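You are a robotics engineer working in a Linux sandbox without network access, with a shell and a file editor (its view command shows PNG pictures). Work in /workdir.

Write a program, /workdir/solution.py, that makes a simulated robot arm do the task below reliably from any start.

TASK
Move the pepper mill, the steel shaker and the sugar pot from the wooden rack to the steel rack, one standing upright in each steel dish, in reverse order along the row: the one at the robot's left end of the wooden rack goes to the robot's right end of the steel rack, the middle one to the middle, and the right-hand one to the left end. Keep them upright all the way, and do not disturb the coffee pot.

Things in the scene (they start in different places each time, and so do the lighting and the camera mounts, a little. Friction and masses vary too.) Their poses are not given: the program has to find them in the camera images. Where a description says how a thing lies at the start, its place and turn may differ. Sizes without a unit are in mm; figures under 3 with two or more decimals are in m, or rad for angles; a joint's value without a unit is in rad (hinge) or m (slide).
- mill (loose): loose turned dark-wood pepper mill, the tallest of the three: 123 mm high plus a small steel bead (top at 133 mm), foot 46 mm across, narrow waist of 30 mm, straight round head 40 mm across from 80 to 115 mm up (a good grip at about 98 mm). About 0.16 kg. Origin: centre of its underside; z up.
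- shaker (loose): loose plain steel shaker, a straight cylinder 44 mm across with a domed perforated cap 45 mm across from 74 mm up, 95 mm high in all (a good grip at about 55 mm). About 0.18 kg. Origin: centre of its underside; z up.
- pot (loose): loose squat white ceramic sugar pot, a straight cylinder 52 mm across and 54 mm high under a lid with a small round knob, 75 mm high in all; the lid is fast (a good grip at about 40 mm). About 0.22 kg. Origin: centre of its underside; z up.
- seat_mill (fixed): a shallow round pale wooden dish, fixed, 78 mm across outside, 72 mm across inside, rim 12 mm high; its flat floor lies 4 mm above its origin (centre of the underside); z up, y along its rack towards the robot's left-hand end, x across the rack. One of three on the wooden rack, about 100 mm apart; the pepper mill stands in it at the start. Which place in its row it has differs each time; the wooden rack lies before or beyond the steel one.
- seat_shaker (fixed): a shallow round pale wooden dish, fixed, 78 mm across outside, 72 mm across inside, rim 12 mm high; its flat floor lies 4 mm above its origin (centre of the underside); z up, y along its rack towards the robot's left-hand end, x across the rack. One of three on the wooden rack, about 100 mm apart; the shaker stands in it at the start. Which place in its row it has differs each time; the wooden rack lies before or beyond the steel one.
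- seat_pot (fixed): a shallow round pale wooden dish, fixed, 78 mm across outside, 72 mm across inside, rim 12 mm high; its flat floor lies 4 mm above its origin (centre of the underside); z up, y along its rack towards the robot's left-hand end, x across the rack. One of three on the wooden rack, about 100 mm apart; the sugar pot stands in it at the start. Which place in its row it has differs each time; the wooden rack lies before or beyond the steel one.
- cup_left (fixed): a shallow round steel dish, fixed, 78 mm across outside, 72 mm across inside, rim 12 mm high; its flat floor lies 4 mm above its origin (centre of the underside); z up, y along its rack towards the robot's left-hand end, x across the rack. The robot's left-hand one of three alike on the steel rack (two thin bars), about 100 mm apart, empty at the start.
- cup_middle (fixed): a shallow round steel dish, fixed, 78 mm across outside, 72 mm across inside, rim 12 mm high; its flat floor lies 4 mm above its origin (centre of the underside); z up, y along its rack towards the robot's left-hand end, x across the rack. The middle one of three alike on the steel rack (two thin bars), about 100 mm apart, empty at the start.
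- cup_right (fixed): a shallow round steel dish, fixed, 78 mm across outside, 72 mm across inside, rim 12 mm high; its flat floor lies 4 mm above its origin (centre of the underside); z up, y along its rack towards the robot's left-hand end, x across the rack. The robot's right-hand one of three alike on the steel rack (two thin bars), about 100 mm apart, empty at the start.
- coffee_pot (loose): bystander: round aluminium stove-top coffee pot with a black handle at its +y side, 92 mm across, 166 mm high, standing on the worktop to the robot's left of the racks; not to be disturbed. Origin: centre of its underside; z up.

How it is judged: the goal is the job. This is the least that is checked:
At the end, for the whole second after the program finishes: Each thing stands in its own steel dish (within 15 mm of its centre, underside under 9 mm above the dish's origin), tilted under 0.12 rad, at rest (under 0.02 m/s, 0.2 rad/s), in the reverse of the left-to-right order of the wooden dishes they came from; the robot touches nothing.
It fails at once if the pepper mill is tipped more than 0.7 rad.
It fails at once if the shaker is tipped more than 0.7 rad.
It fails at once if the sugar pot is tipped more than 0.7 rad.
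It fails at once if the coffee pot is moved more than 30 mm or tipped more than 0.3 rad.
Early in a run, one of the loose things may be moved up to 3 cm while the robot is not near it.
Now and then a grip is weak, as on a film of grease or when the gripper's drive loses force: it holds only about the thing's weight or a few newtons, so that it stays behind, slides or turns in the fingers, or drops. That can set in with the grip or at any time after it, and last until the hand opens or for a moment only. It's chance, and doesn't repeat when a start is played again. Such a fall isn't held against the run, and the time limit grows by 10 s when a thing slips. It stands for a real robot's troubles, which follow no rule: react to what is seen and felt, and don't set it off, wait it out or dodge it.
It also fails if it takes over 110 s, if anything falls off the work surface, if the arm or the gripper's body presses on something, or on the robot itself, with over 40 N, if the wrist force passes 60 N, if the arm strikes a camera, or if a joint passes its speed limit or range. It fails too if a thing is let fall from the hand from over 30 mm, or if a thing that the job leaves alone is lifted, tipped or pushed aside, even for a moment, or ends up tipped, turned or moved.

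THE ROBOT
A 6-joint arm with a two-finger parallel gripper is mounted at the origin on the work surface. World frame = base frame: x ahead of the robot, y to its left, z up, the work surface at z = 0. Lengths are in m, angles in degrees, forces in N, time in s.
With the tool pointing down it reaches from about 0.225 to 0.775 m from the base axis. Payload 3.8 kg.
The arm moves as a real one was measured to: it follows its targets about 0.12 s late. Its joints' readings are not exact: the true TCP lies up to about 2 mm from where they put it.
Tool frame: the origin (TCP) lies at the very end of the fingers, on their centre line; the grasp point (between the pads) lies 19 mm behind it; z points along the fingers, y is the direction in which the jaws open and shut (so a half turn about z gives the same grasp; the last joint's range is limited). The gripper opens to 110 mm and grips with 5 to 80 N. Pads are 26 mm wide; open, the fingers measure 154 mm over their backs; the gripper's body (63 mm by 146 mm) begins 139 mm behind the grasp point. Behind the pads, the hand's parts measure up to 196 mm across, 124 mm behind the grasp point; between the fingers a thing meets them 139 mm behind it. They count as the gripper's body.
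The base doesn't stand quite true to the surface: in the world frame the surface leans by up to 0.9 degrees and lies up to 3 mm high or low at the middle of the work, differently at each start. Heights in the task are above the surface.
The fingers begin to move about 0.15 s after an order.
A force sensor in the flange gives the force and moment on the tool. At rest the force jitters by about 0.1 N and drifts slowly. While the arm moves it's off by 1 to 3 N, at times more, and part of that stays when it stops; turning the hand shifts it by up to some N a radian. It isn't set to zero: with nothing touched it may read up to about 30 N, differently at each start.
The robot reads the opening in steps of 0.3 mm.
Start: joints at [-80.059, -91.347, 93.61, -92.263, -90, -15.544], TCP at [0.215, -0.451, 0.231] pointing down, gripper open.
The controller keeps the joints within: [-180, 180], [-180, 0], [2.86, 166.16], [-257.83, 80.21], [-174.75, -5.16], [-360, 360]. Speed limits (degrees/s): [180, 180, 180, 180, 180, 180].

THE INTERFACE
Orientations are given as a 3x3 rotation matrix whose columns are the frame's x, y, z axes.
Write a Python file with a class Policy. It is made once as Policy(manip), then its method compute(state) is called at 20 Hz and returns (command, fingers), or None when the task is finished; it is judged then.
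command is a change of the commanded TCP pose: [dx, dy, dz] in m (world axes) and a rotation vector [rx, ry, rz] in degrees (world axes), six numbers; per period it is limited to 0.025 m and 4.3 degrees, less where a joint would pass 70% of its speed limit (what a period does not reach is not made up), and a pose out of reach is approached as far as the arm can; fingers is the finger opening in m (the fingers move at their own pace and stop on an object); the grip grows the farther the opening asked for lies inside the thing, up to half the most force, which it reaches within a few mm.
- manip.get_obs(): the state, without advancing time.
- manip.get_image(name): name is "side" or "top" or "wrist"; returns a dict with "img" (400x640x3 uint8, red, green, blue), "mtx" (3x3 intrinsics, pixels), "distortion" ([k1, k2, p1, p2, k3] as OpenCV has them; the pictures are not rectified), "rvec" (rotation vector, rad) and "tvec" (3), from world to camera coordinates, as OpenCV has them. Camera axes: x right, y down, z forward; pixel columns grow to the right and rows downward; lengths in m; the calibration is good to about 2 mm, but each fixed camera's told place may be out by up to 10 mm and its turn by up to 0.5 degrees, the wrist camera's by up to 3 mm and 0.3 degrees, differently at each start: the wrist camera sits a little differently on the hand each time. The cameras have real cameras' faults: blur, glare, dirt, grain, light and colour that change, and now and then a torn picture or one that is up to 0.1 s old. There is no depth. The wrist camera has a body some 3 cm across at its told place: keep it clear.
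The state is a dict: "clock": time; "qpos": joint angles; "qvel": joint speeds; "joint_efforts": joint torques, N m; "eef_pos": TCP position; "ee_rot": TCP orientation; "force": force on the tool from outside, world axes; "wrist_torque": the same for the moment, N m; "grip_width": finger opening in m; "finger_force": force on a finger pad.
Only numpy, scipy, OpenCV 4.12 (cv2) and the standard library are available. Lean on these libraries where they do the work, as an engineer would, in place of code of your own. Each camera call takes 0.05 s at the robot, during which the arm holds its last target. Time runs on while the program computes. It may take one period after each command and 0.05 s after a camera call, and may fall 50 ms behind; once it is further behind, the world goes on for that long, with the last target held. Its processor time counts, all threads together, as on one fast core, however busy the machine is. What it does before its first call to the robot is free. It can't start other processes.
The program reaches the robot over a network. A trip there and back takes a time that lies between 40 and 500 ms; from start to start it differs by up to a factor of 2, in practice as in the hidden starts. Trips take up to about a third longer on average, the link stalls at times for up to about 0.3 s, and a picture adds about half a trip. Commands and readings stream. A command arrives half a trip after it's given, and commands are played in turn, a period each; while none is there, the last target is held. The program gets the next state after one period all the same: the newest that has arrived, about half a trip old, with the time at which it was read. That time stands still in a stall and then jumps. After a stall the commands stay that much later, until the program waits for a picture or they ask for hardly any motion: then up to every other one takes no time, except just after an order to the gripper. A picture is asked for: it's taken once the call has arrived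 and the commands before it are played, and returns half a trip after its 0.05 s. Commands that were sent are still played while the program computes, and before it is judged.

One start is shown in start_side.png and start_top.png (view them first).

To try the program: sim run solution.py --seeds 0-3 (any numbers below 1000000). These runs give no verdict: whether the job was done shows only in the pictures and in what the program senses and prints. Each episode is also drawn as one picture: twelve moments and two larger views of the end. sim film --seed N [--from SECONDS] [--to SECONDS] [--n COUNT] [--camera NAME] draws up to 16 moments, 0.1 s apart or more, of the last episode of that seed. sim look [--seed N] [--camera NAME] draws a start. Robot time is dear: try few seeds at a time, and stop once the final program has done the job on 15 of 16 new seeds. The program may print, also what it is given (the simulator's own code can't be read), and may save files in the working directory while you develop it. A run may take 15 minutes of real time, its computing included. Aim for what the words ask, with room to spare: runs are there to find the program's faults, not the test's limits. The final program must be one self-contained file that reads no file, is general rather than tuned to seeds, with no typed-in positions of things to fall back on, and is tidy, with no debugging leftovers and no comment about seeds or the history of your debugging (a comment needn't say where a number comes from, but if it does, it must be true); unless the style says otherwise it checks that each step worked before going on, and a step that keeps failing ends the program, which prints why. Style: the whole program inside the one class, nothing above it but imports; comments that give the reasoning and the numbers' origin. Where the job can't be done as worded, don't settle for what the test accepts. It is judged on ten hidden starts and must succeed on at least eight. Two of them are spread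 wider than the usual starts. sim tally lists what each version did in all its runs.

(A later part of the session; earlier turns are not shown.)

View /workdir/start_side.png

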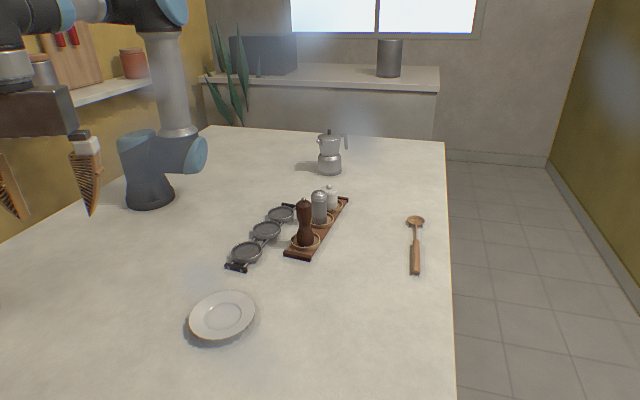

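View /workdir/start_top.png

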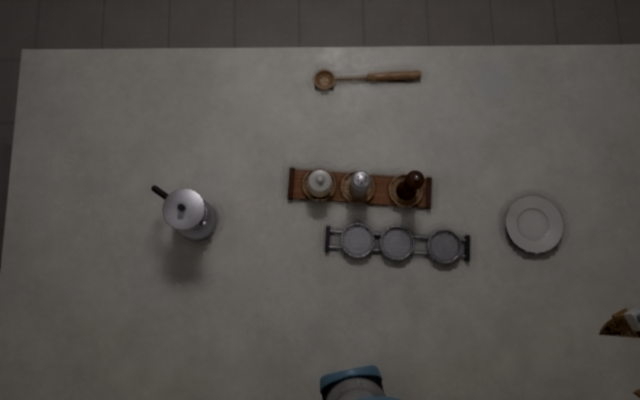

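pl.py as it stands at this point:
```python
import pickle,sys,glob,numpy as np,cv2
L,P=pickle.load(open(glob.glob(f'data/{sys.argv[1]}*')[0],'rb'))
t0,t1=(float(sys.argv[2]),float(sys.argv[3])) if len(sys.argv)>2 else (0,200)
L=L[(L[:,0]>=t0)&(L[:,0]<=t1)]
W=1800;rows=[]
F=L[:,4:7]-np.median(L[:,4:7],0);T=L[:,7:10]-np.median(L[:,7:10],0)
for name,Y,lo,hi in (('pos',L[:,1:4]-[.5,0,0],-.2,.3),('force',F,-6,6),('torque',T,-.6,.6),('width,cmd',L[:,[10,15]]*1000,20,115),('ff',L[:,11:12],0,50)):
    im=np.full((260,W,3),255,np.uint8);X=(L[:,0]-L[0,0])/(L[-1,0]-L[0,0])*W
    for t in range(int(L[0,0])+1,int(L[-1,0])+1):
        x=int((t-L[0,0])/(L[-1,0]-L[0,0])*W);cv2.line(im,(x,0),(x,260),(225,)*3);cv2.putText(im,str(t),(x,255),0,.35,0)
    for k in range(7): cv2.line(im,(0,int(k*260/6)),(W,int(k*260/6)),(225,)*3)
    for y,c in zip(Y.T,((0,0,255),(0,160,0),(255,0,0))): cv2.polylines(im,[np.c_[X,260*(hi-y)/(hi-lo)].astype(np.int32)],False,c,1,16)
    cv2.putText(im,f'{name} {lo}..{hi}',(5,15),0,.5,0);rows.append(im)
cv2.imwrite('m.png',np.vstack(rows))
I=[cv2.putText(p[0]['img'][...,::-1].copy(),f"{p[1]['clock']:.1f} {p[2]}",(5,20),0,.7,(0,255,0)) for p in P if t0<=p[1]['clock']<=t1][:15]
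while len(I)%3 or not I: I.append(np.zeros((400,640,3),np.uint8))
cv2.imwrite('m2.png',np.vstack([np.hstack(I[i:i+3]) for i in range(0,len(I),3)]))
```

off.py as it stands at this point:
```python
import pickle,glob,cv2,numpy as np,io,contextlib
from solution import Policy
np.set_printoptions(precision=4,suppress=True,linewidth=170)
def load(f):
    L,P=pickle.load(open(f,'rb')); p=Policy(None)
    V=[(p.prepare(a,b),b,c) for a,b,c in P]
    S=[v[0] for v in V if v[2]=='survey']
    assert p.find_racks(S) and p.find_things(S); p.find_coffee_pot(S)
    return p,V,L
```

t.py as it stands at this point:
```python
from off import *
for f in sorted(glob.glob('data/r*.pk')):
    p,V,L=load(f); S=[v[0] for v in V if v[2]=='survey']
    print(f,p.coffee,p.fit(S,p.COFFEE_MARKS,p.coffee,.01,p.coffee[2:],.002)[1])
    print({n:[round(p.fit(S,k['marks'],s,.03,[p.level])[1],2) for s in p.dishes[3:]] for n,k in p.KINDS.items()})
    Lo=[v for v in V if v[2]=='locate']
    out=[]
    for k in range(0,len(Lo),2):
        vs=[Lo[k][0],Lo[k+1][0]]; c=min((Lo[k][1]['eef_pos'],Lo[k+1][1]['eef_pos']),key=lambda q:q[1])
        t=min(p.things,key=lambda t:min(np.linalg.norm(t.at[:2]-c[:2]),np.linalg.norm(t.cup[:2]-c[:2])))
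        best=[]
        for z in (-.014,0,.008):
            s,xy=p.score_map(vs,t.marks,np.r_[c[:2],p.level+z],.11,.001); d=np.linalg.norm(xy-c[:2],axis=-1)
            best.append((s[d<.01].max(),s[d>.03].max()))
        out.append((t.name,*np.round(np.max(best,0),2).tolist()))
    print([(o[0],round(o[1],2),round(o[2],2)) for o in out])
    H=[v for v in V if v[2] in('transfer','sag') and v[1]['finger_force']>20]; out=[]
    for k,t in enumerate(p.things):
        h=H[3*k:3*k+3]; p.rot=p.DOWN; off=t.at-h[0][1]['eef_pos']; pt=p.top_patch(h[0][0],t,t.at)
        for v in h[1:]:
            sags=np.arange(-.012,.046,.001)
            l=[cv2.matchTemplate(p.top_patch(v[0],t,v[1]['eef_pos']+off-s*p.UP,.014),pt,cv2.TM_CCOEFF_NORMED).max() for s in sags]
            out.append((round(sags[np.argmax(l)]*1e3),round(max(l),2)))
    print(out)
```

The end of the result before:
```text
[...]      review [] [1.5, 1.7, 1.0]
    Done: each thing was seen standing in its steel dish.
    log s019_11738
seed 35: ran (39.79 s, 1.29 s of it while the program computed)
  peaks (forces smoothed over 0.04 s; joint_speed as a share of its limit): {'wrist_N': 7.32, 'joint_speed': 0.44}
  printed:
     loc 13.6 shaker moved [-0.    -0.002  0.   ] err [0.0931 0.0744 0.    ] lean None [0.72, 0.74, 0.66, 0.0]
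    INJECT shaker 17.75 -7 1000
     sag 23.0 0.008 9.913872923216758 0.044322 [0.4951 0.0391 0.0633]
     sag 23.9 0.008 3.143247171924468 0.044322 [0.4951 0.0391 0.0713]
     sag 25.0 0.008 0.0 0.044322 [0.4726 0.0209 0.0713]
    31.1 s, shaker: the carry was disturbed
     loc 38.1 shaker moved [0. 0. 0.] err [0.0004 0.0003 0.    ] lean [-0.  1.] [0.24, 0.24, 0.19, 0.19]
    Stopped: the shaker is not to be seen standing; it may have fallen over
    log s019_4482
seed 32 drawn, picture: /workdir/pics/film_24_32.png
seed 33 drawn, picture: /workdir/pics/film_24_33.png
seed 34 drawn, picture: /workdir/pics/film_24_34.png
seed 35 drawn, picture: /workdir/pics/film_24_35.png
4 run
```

```bash
cd /workdir; python3 pl.py s019_662 15 30; cp m2.png a.png; python3 pl.py s019_4482 16.5 40; cp m2.png b.png; python3 pl.py s019_3475 37 64; cp m2.png c.png;  python3 pl.py s019_3475 37 50
```

View /workdir/a.png

View /workdir/b.png

View /workdir/c.png

View /workdir/m.png

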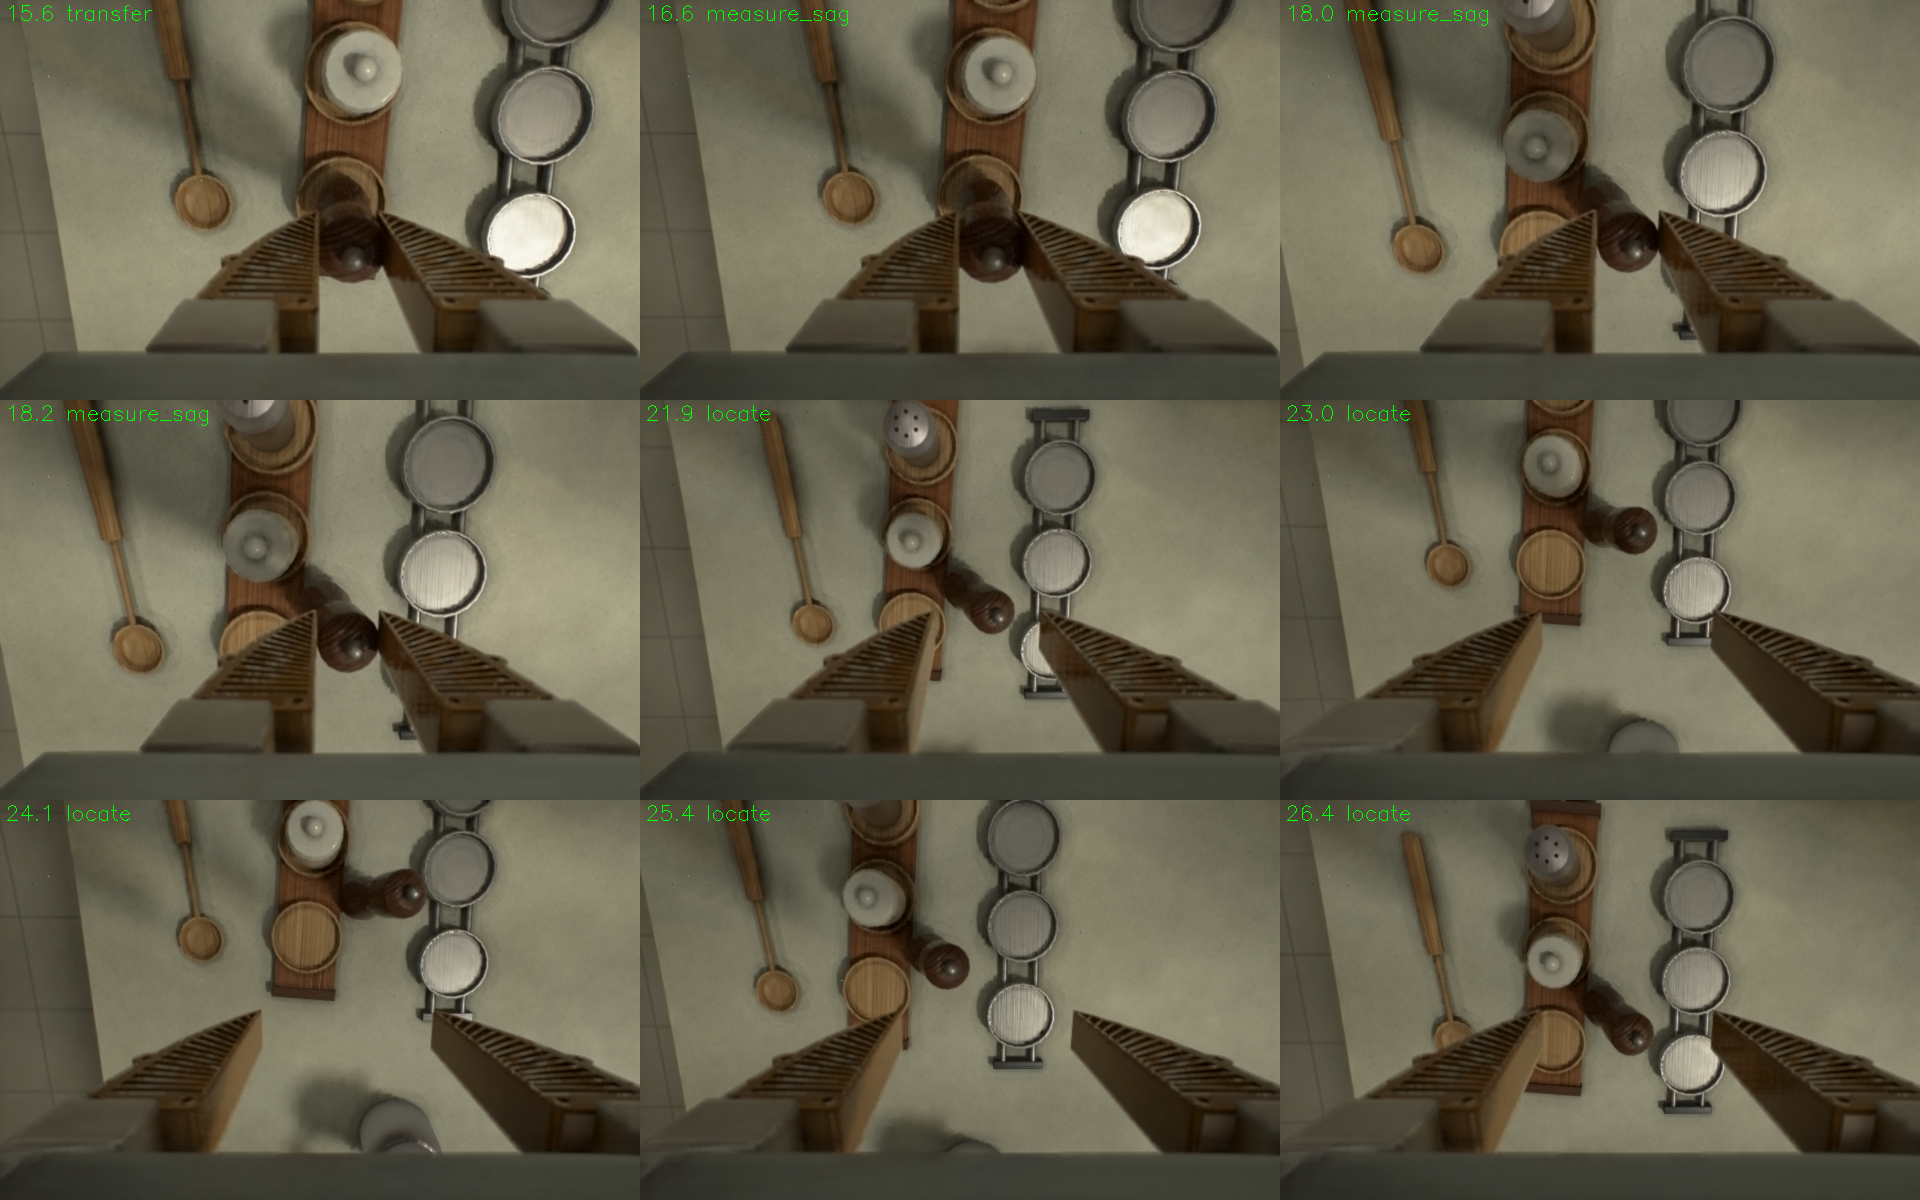

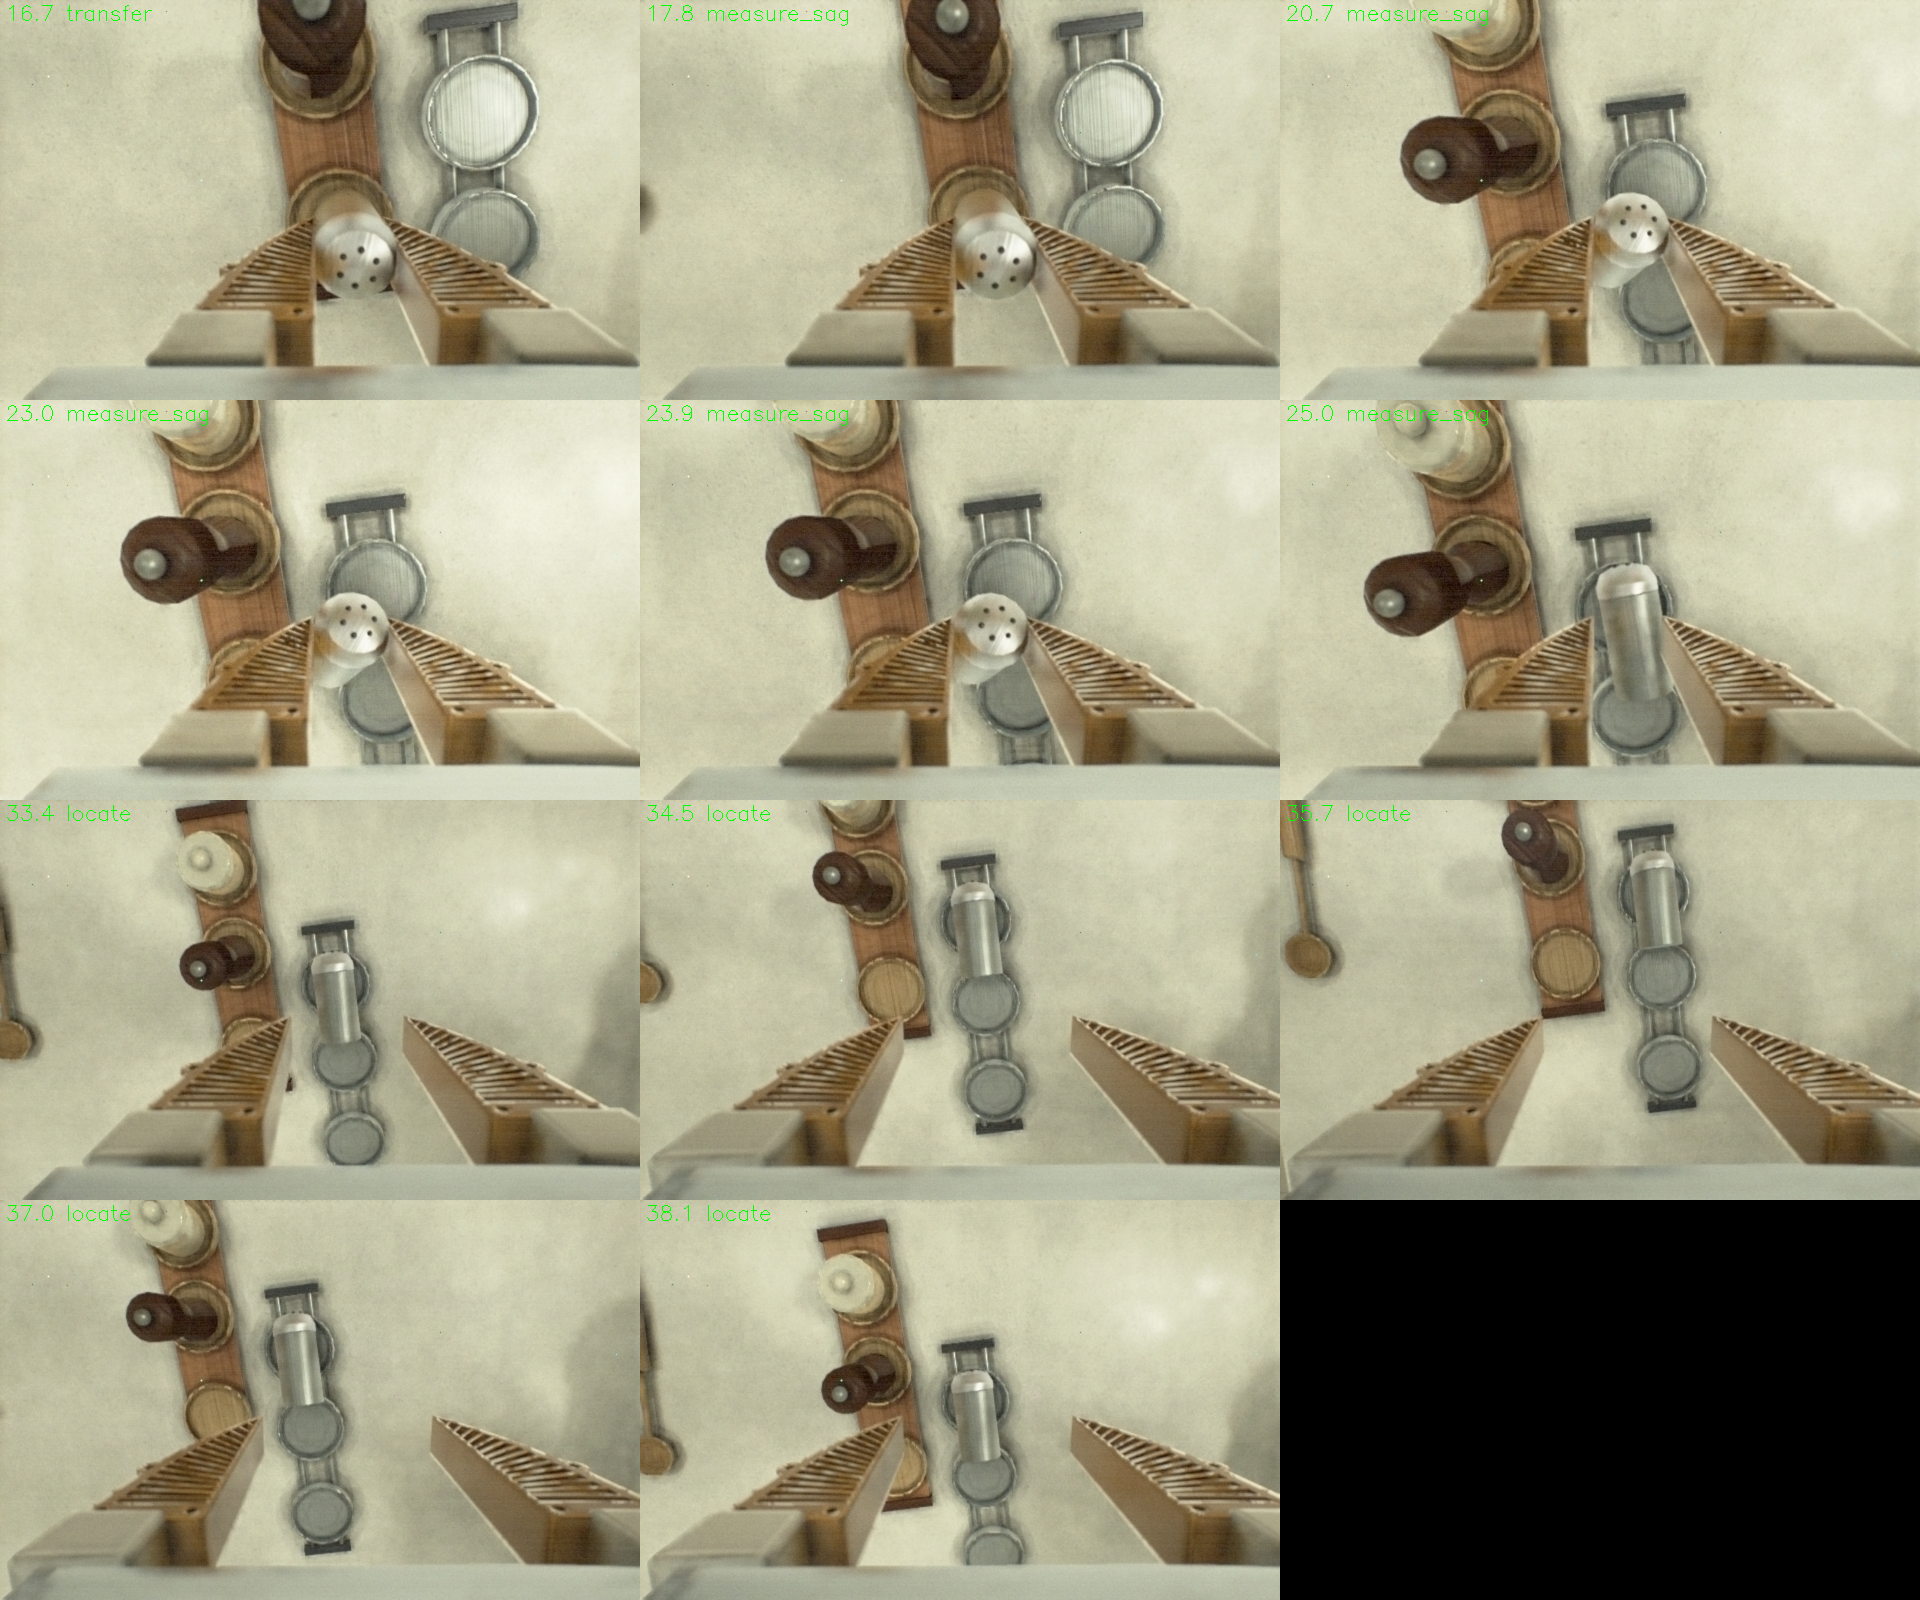

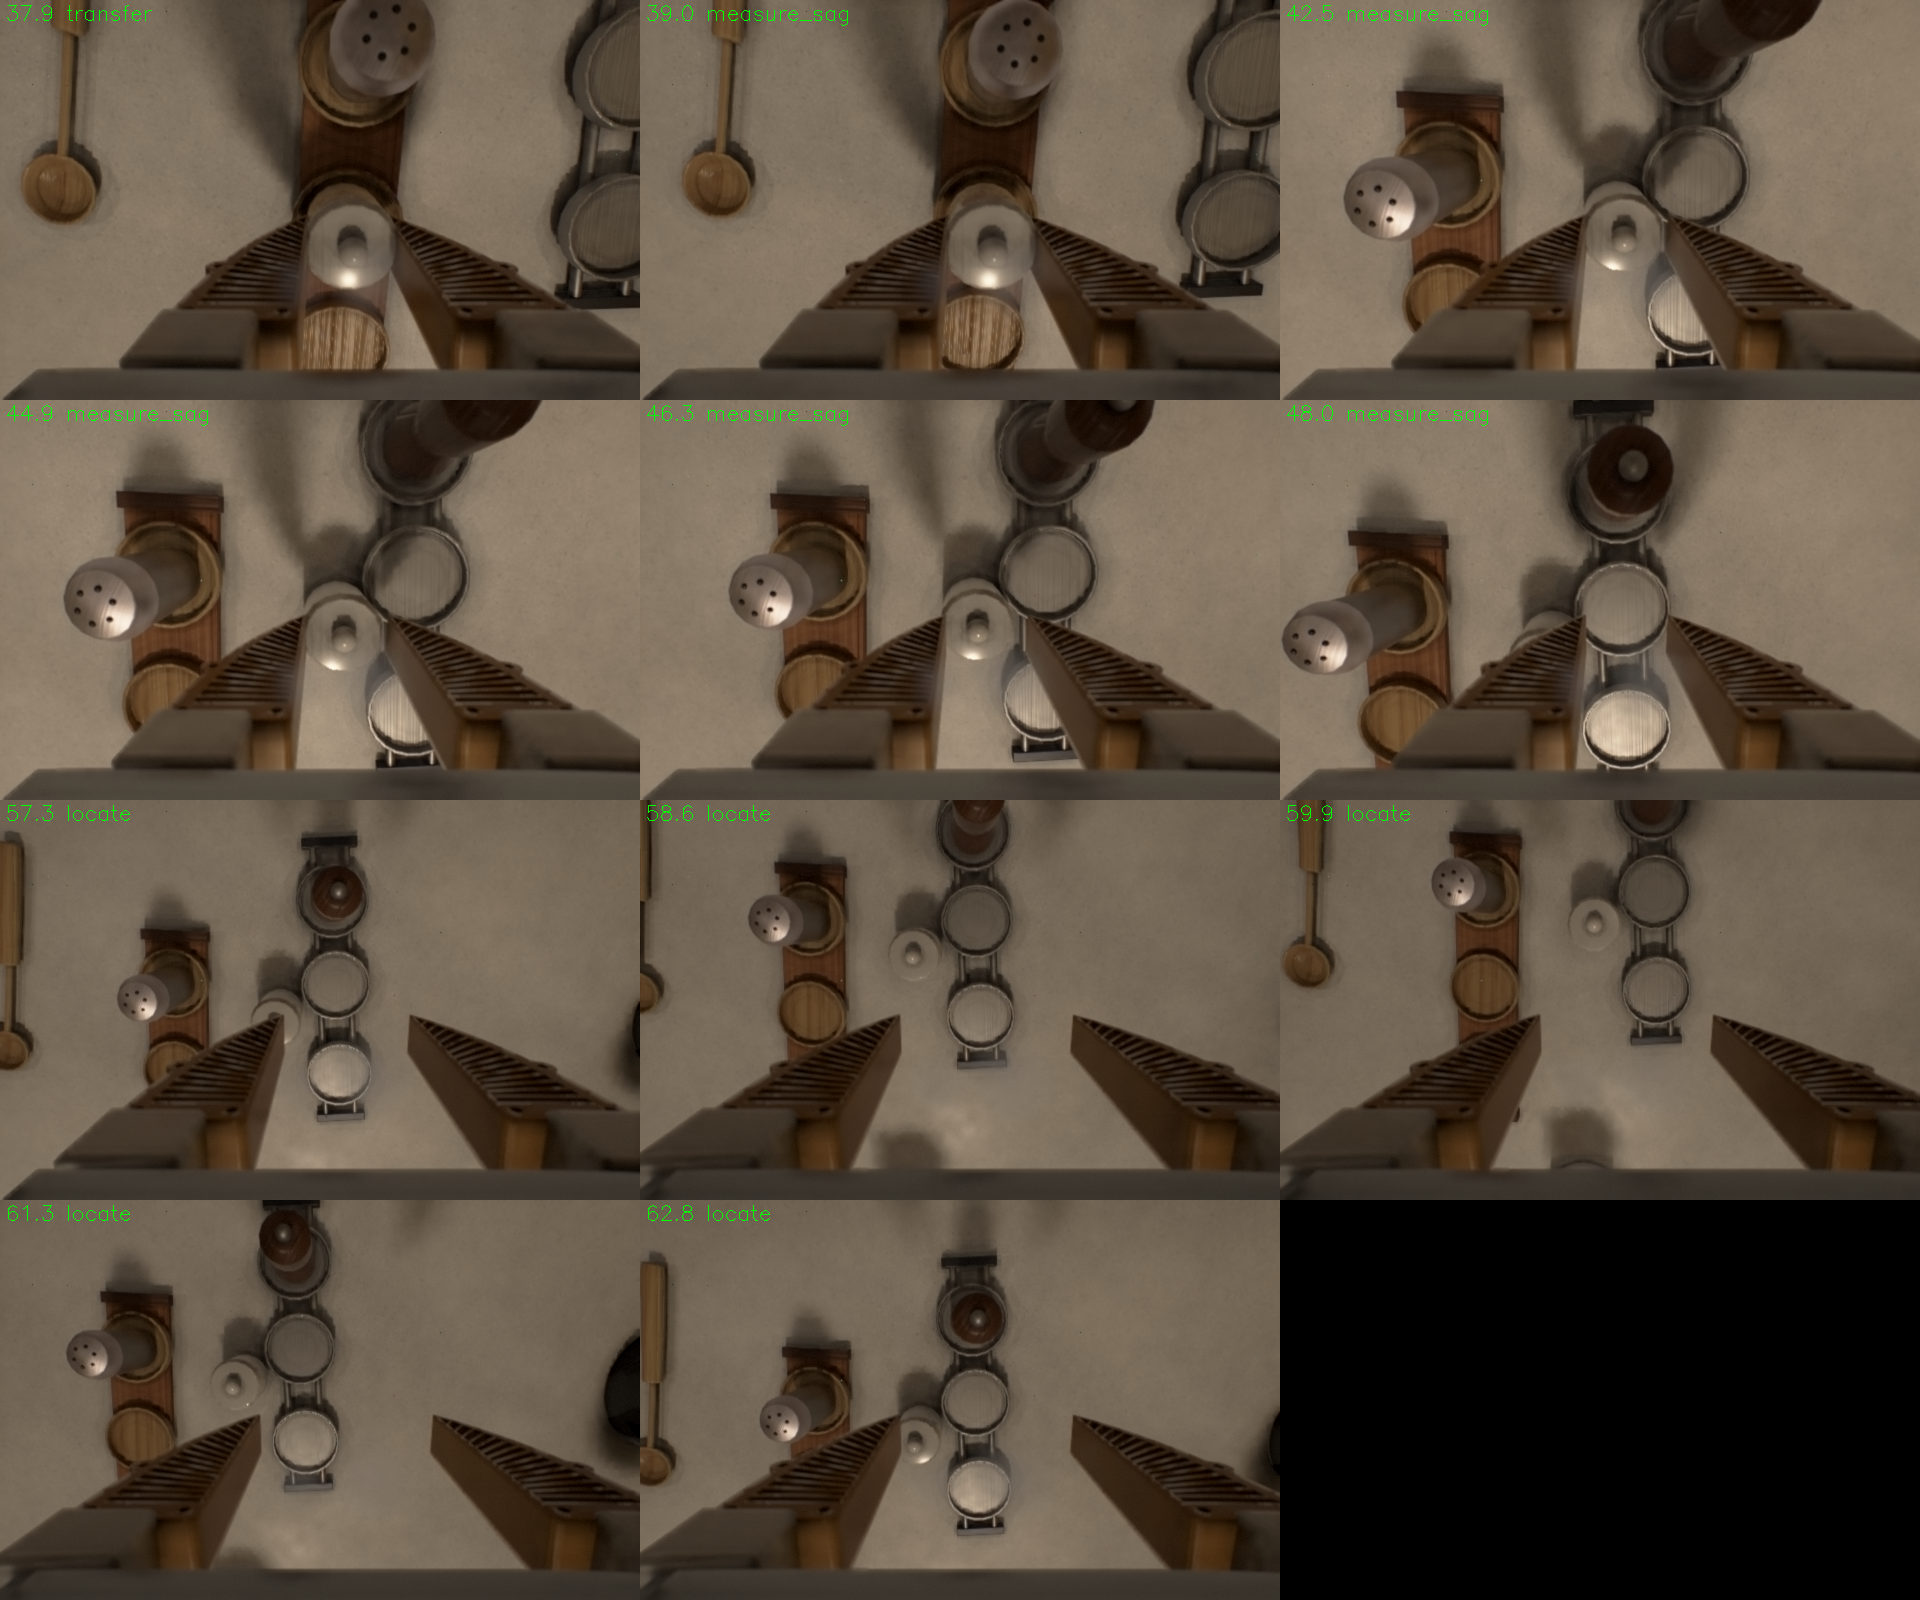

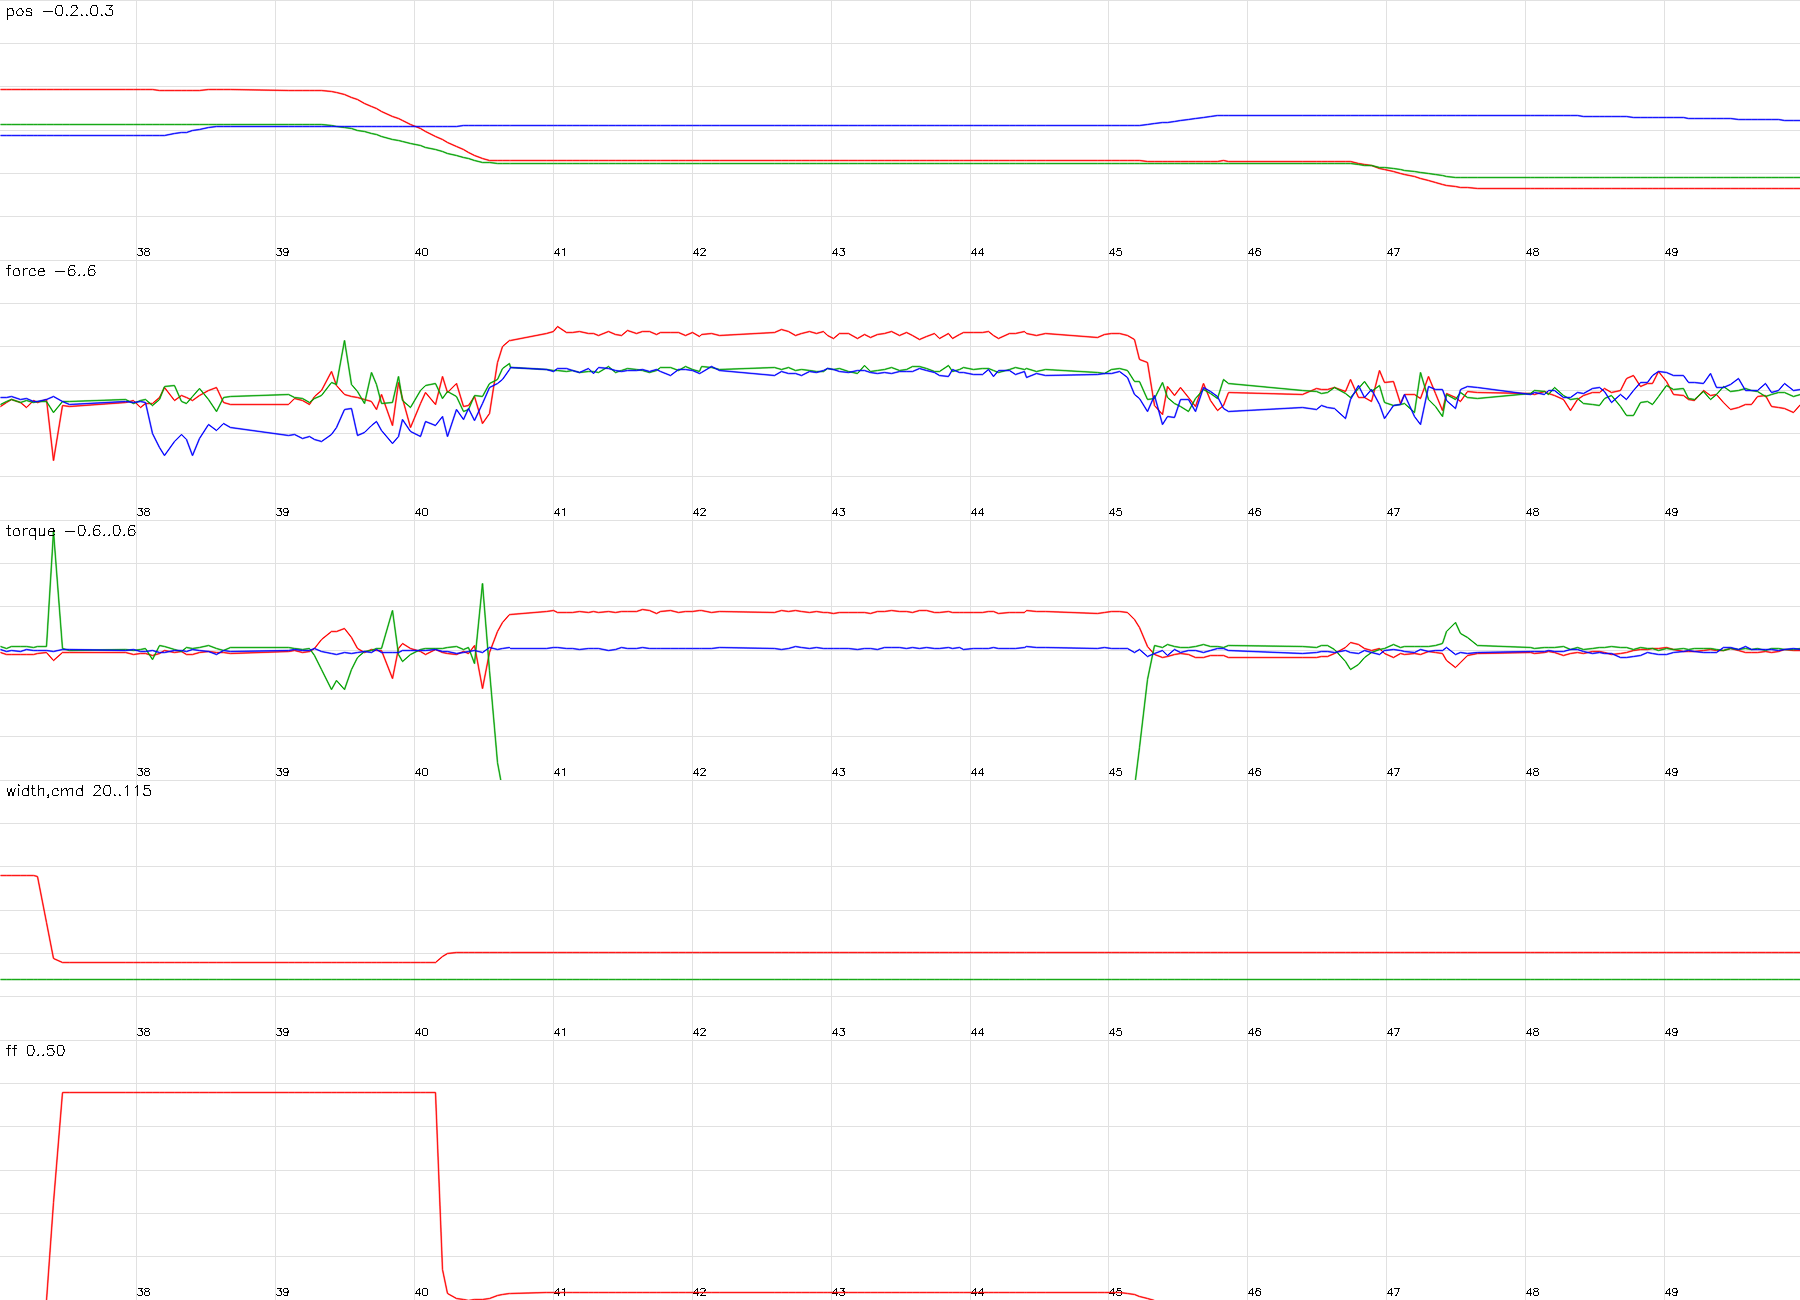

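```bash
cd /workdir; cat > t.py <<'E'
from off import *
def lean(p,vs,t,at):
    one=lambda m:[(m[0],m[1],m[2],1.)]
    low,s1=p.fit(vs,one(t.marks[0]),at,.006,at[2:]); top,s2=p.fit(vs,one(t.marks[-1]),at,.006,at[2:])
    return ((top-low)[:2]/(t.marks[-1][2]-t.marks[0][2])).round(2).tolist(),round(s1,2),round(s2,2)
res={}
for f in sorted(glob.glob('data/[rs]*.pk')):
    if 's019' in f: continue
    p,V,L=load(f); Lo=[v for v in V if v[2]=='locate']
    for k in range(0,len(Lo),2):
        vs=[Lo[k][0],Lo[k+1][0]]; c=min((Lo[k][1]['eef_pos'],Lo[k+1][1]['eef_pos']),key=lambda q:q[1])
        t=min(p.things,key=lambda t:min(np.linalg.norm(t.at[:2]-c[:2]),np.linalg.norm(t.cup[:2]-c[:2])))
        at,s=p.fit(vs,t.marks,c,.01,[p.level]); res.setdefault(t.name,[]).append(lean(p,vs,t,at)[0])
for k,v in res.items(): print(k,np.mean(v,0),np.std(v,0),np.sort(np.linalg.norm(v,axis=1)).round(2))
p,V,L=load('data/s019_662.pk'); Lo=[v for v in V if v[2]=='locate']; t=p.things[0]
for vs in (Lo[2:4],Lo[4:7]):
    c=Lo[2][1]['eef_pos']; vs=[v[0] for v in vs]
    at,s=p.fit(vs,t.marks,c,.04,p.level+np.arange(-.02,.014,.002)); print(at-c,at[2],s,lean(p,vs,t,at))
E
python3 t.py
```

```text
mill [0.0076 0.0229] [0.0612 0.0477] [0.04 0.05 0.05 0.06 0.06 0.06 0.07 0.07 0.07 0.08 0.08 0.08 0.08 0.09 0.09 0.09 0.09 0.1  0.1  0.11 0.12]
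sugar pot [0.0056 0.0339] [0.092  0.0943] [0.07 0.07 0.07 0.1  0.1  0.1  0.11 0.12 0.13 0.13 0.14 0.16 0.16 0.16 0.17 0.18 0.18 0.19]
shaker [-0.0071  0.0529] [0.0587 0.0573] [0.01 0.02 0.02 0.02 0.03 0.04 0.04 0.04 0.04 0.06 0.06 0.07 0.07 0.08 0.11 0.12 0.32]
[-0.0123  0.0083 -0.1973] -0.0023333333333333383 0.43588727712631226 ([-0.36, 0.04], 0.71, 0.63)
[-0.0114  0.0084 -0.1993] -0.004333333333333337 0.4438377022743225 ([-0.4, 0.05], 0.7, 0.6)
```

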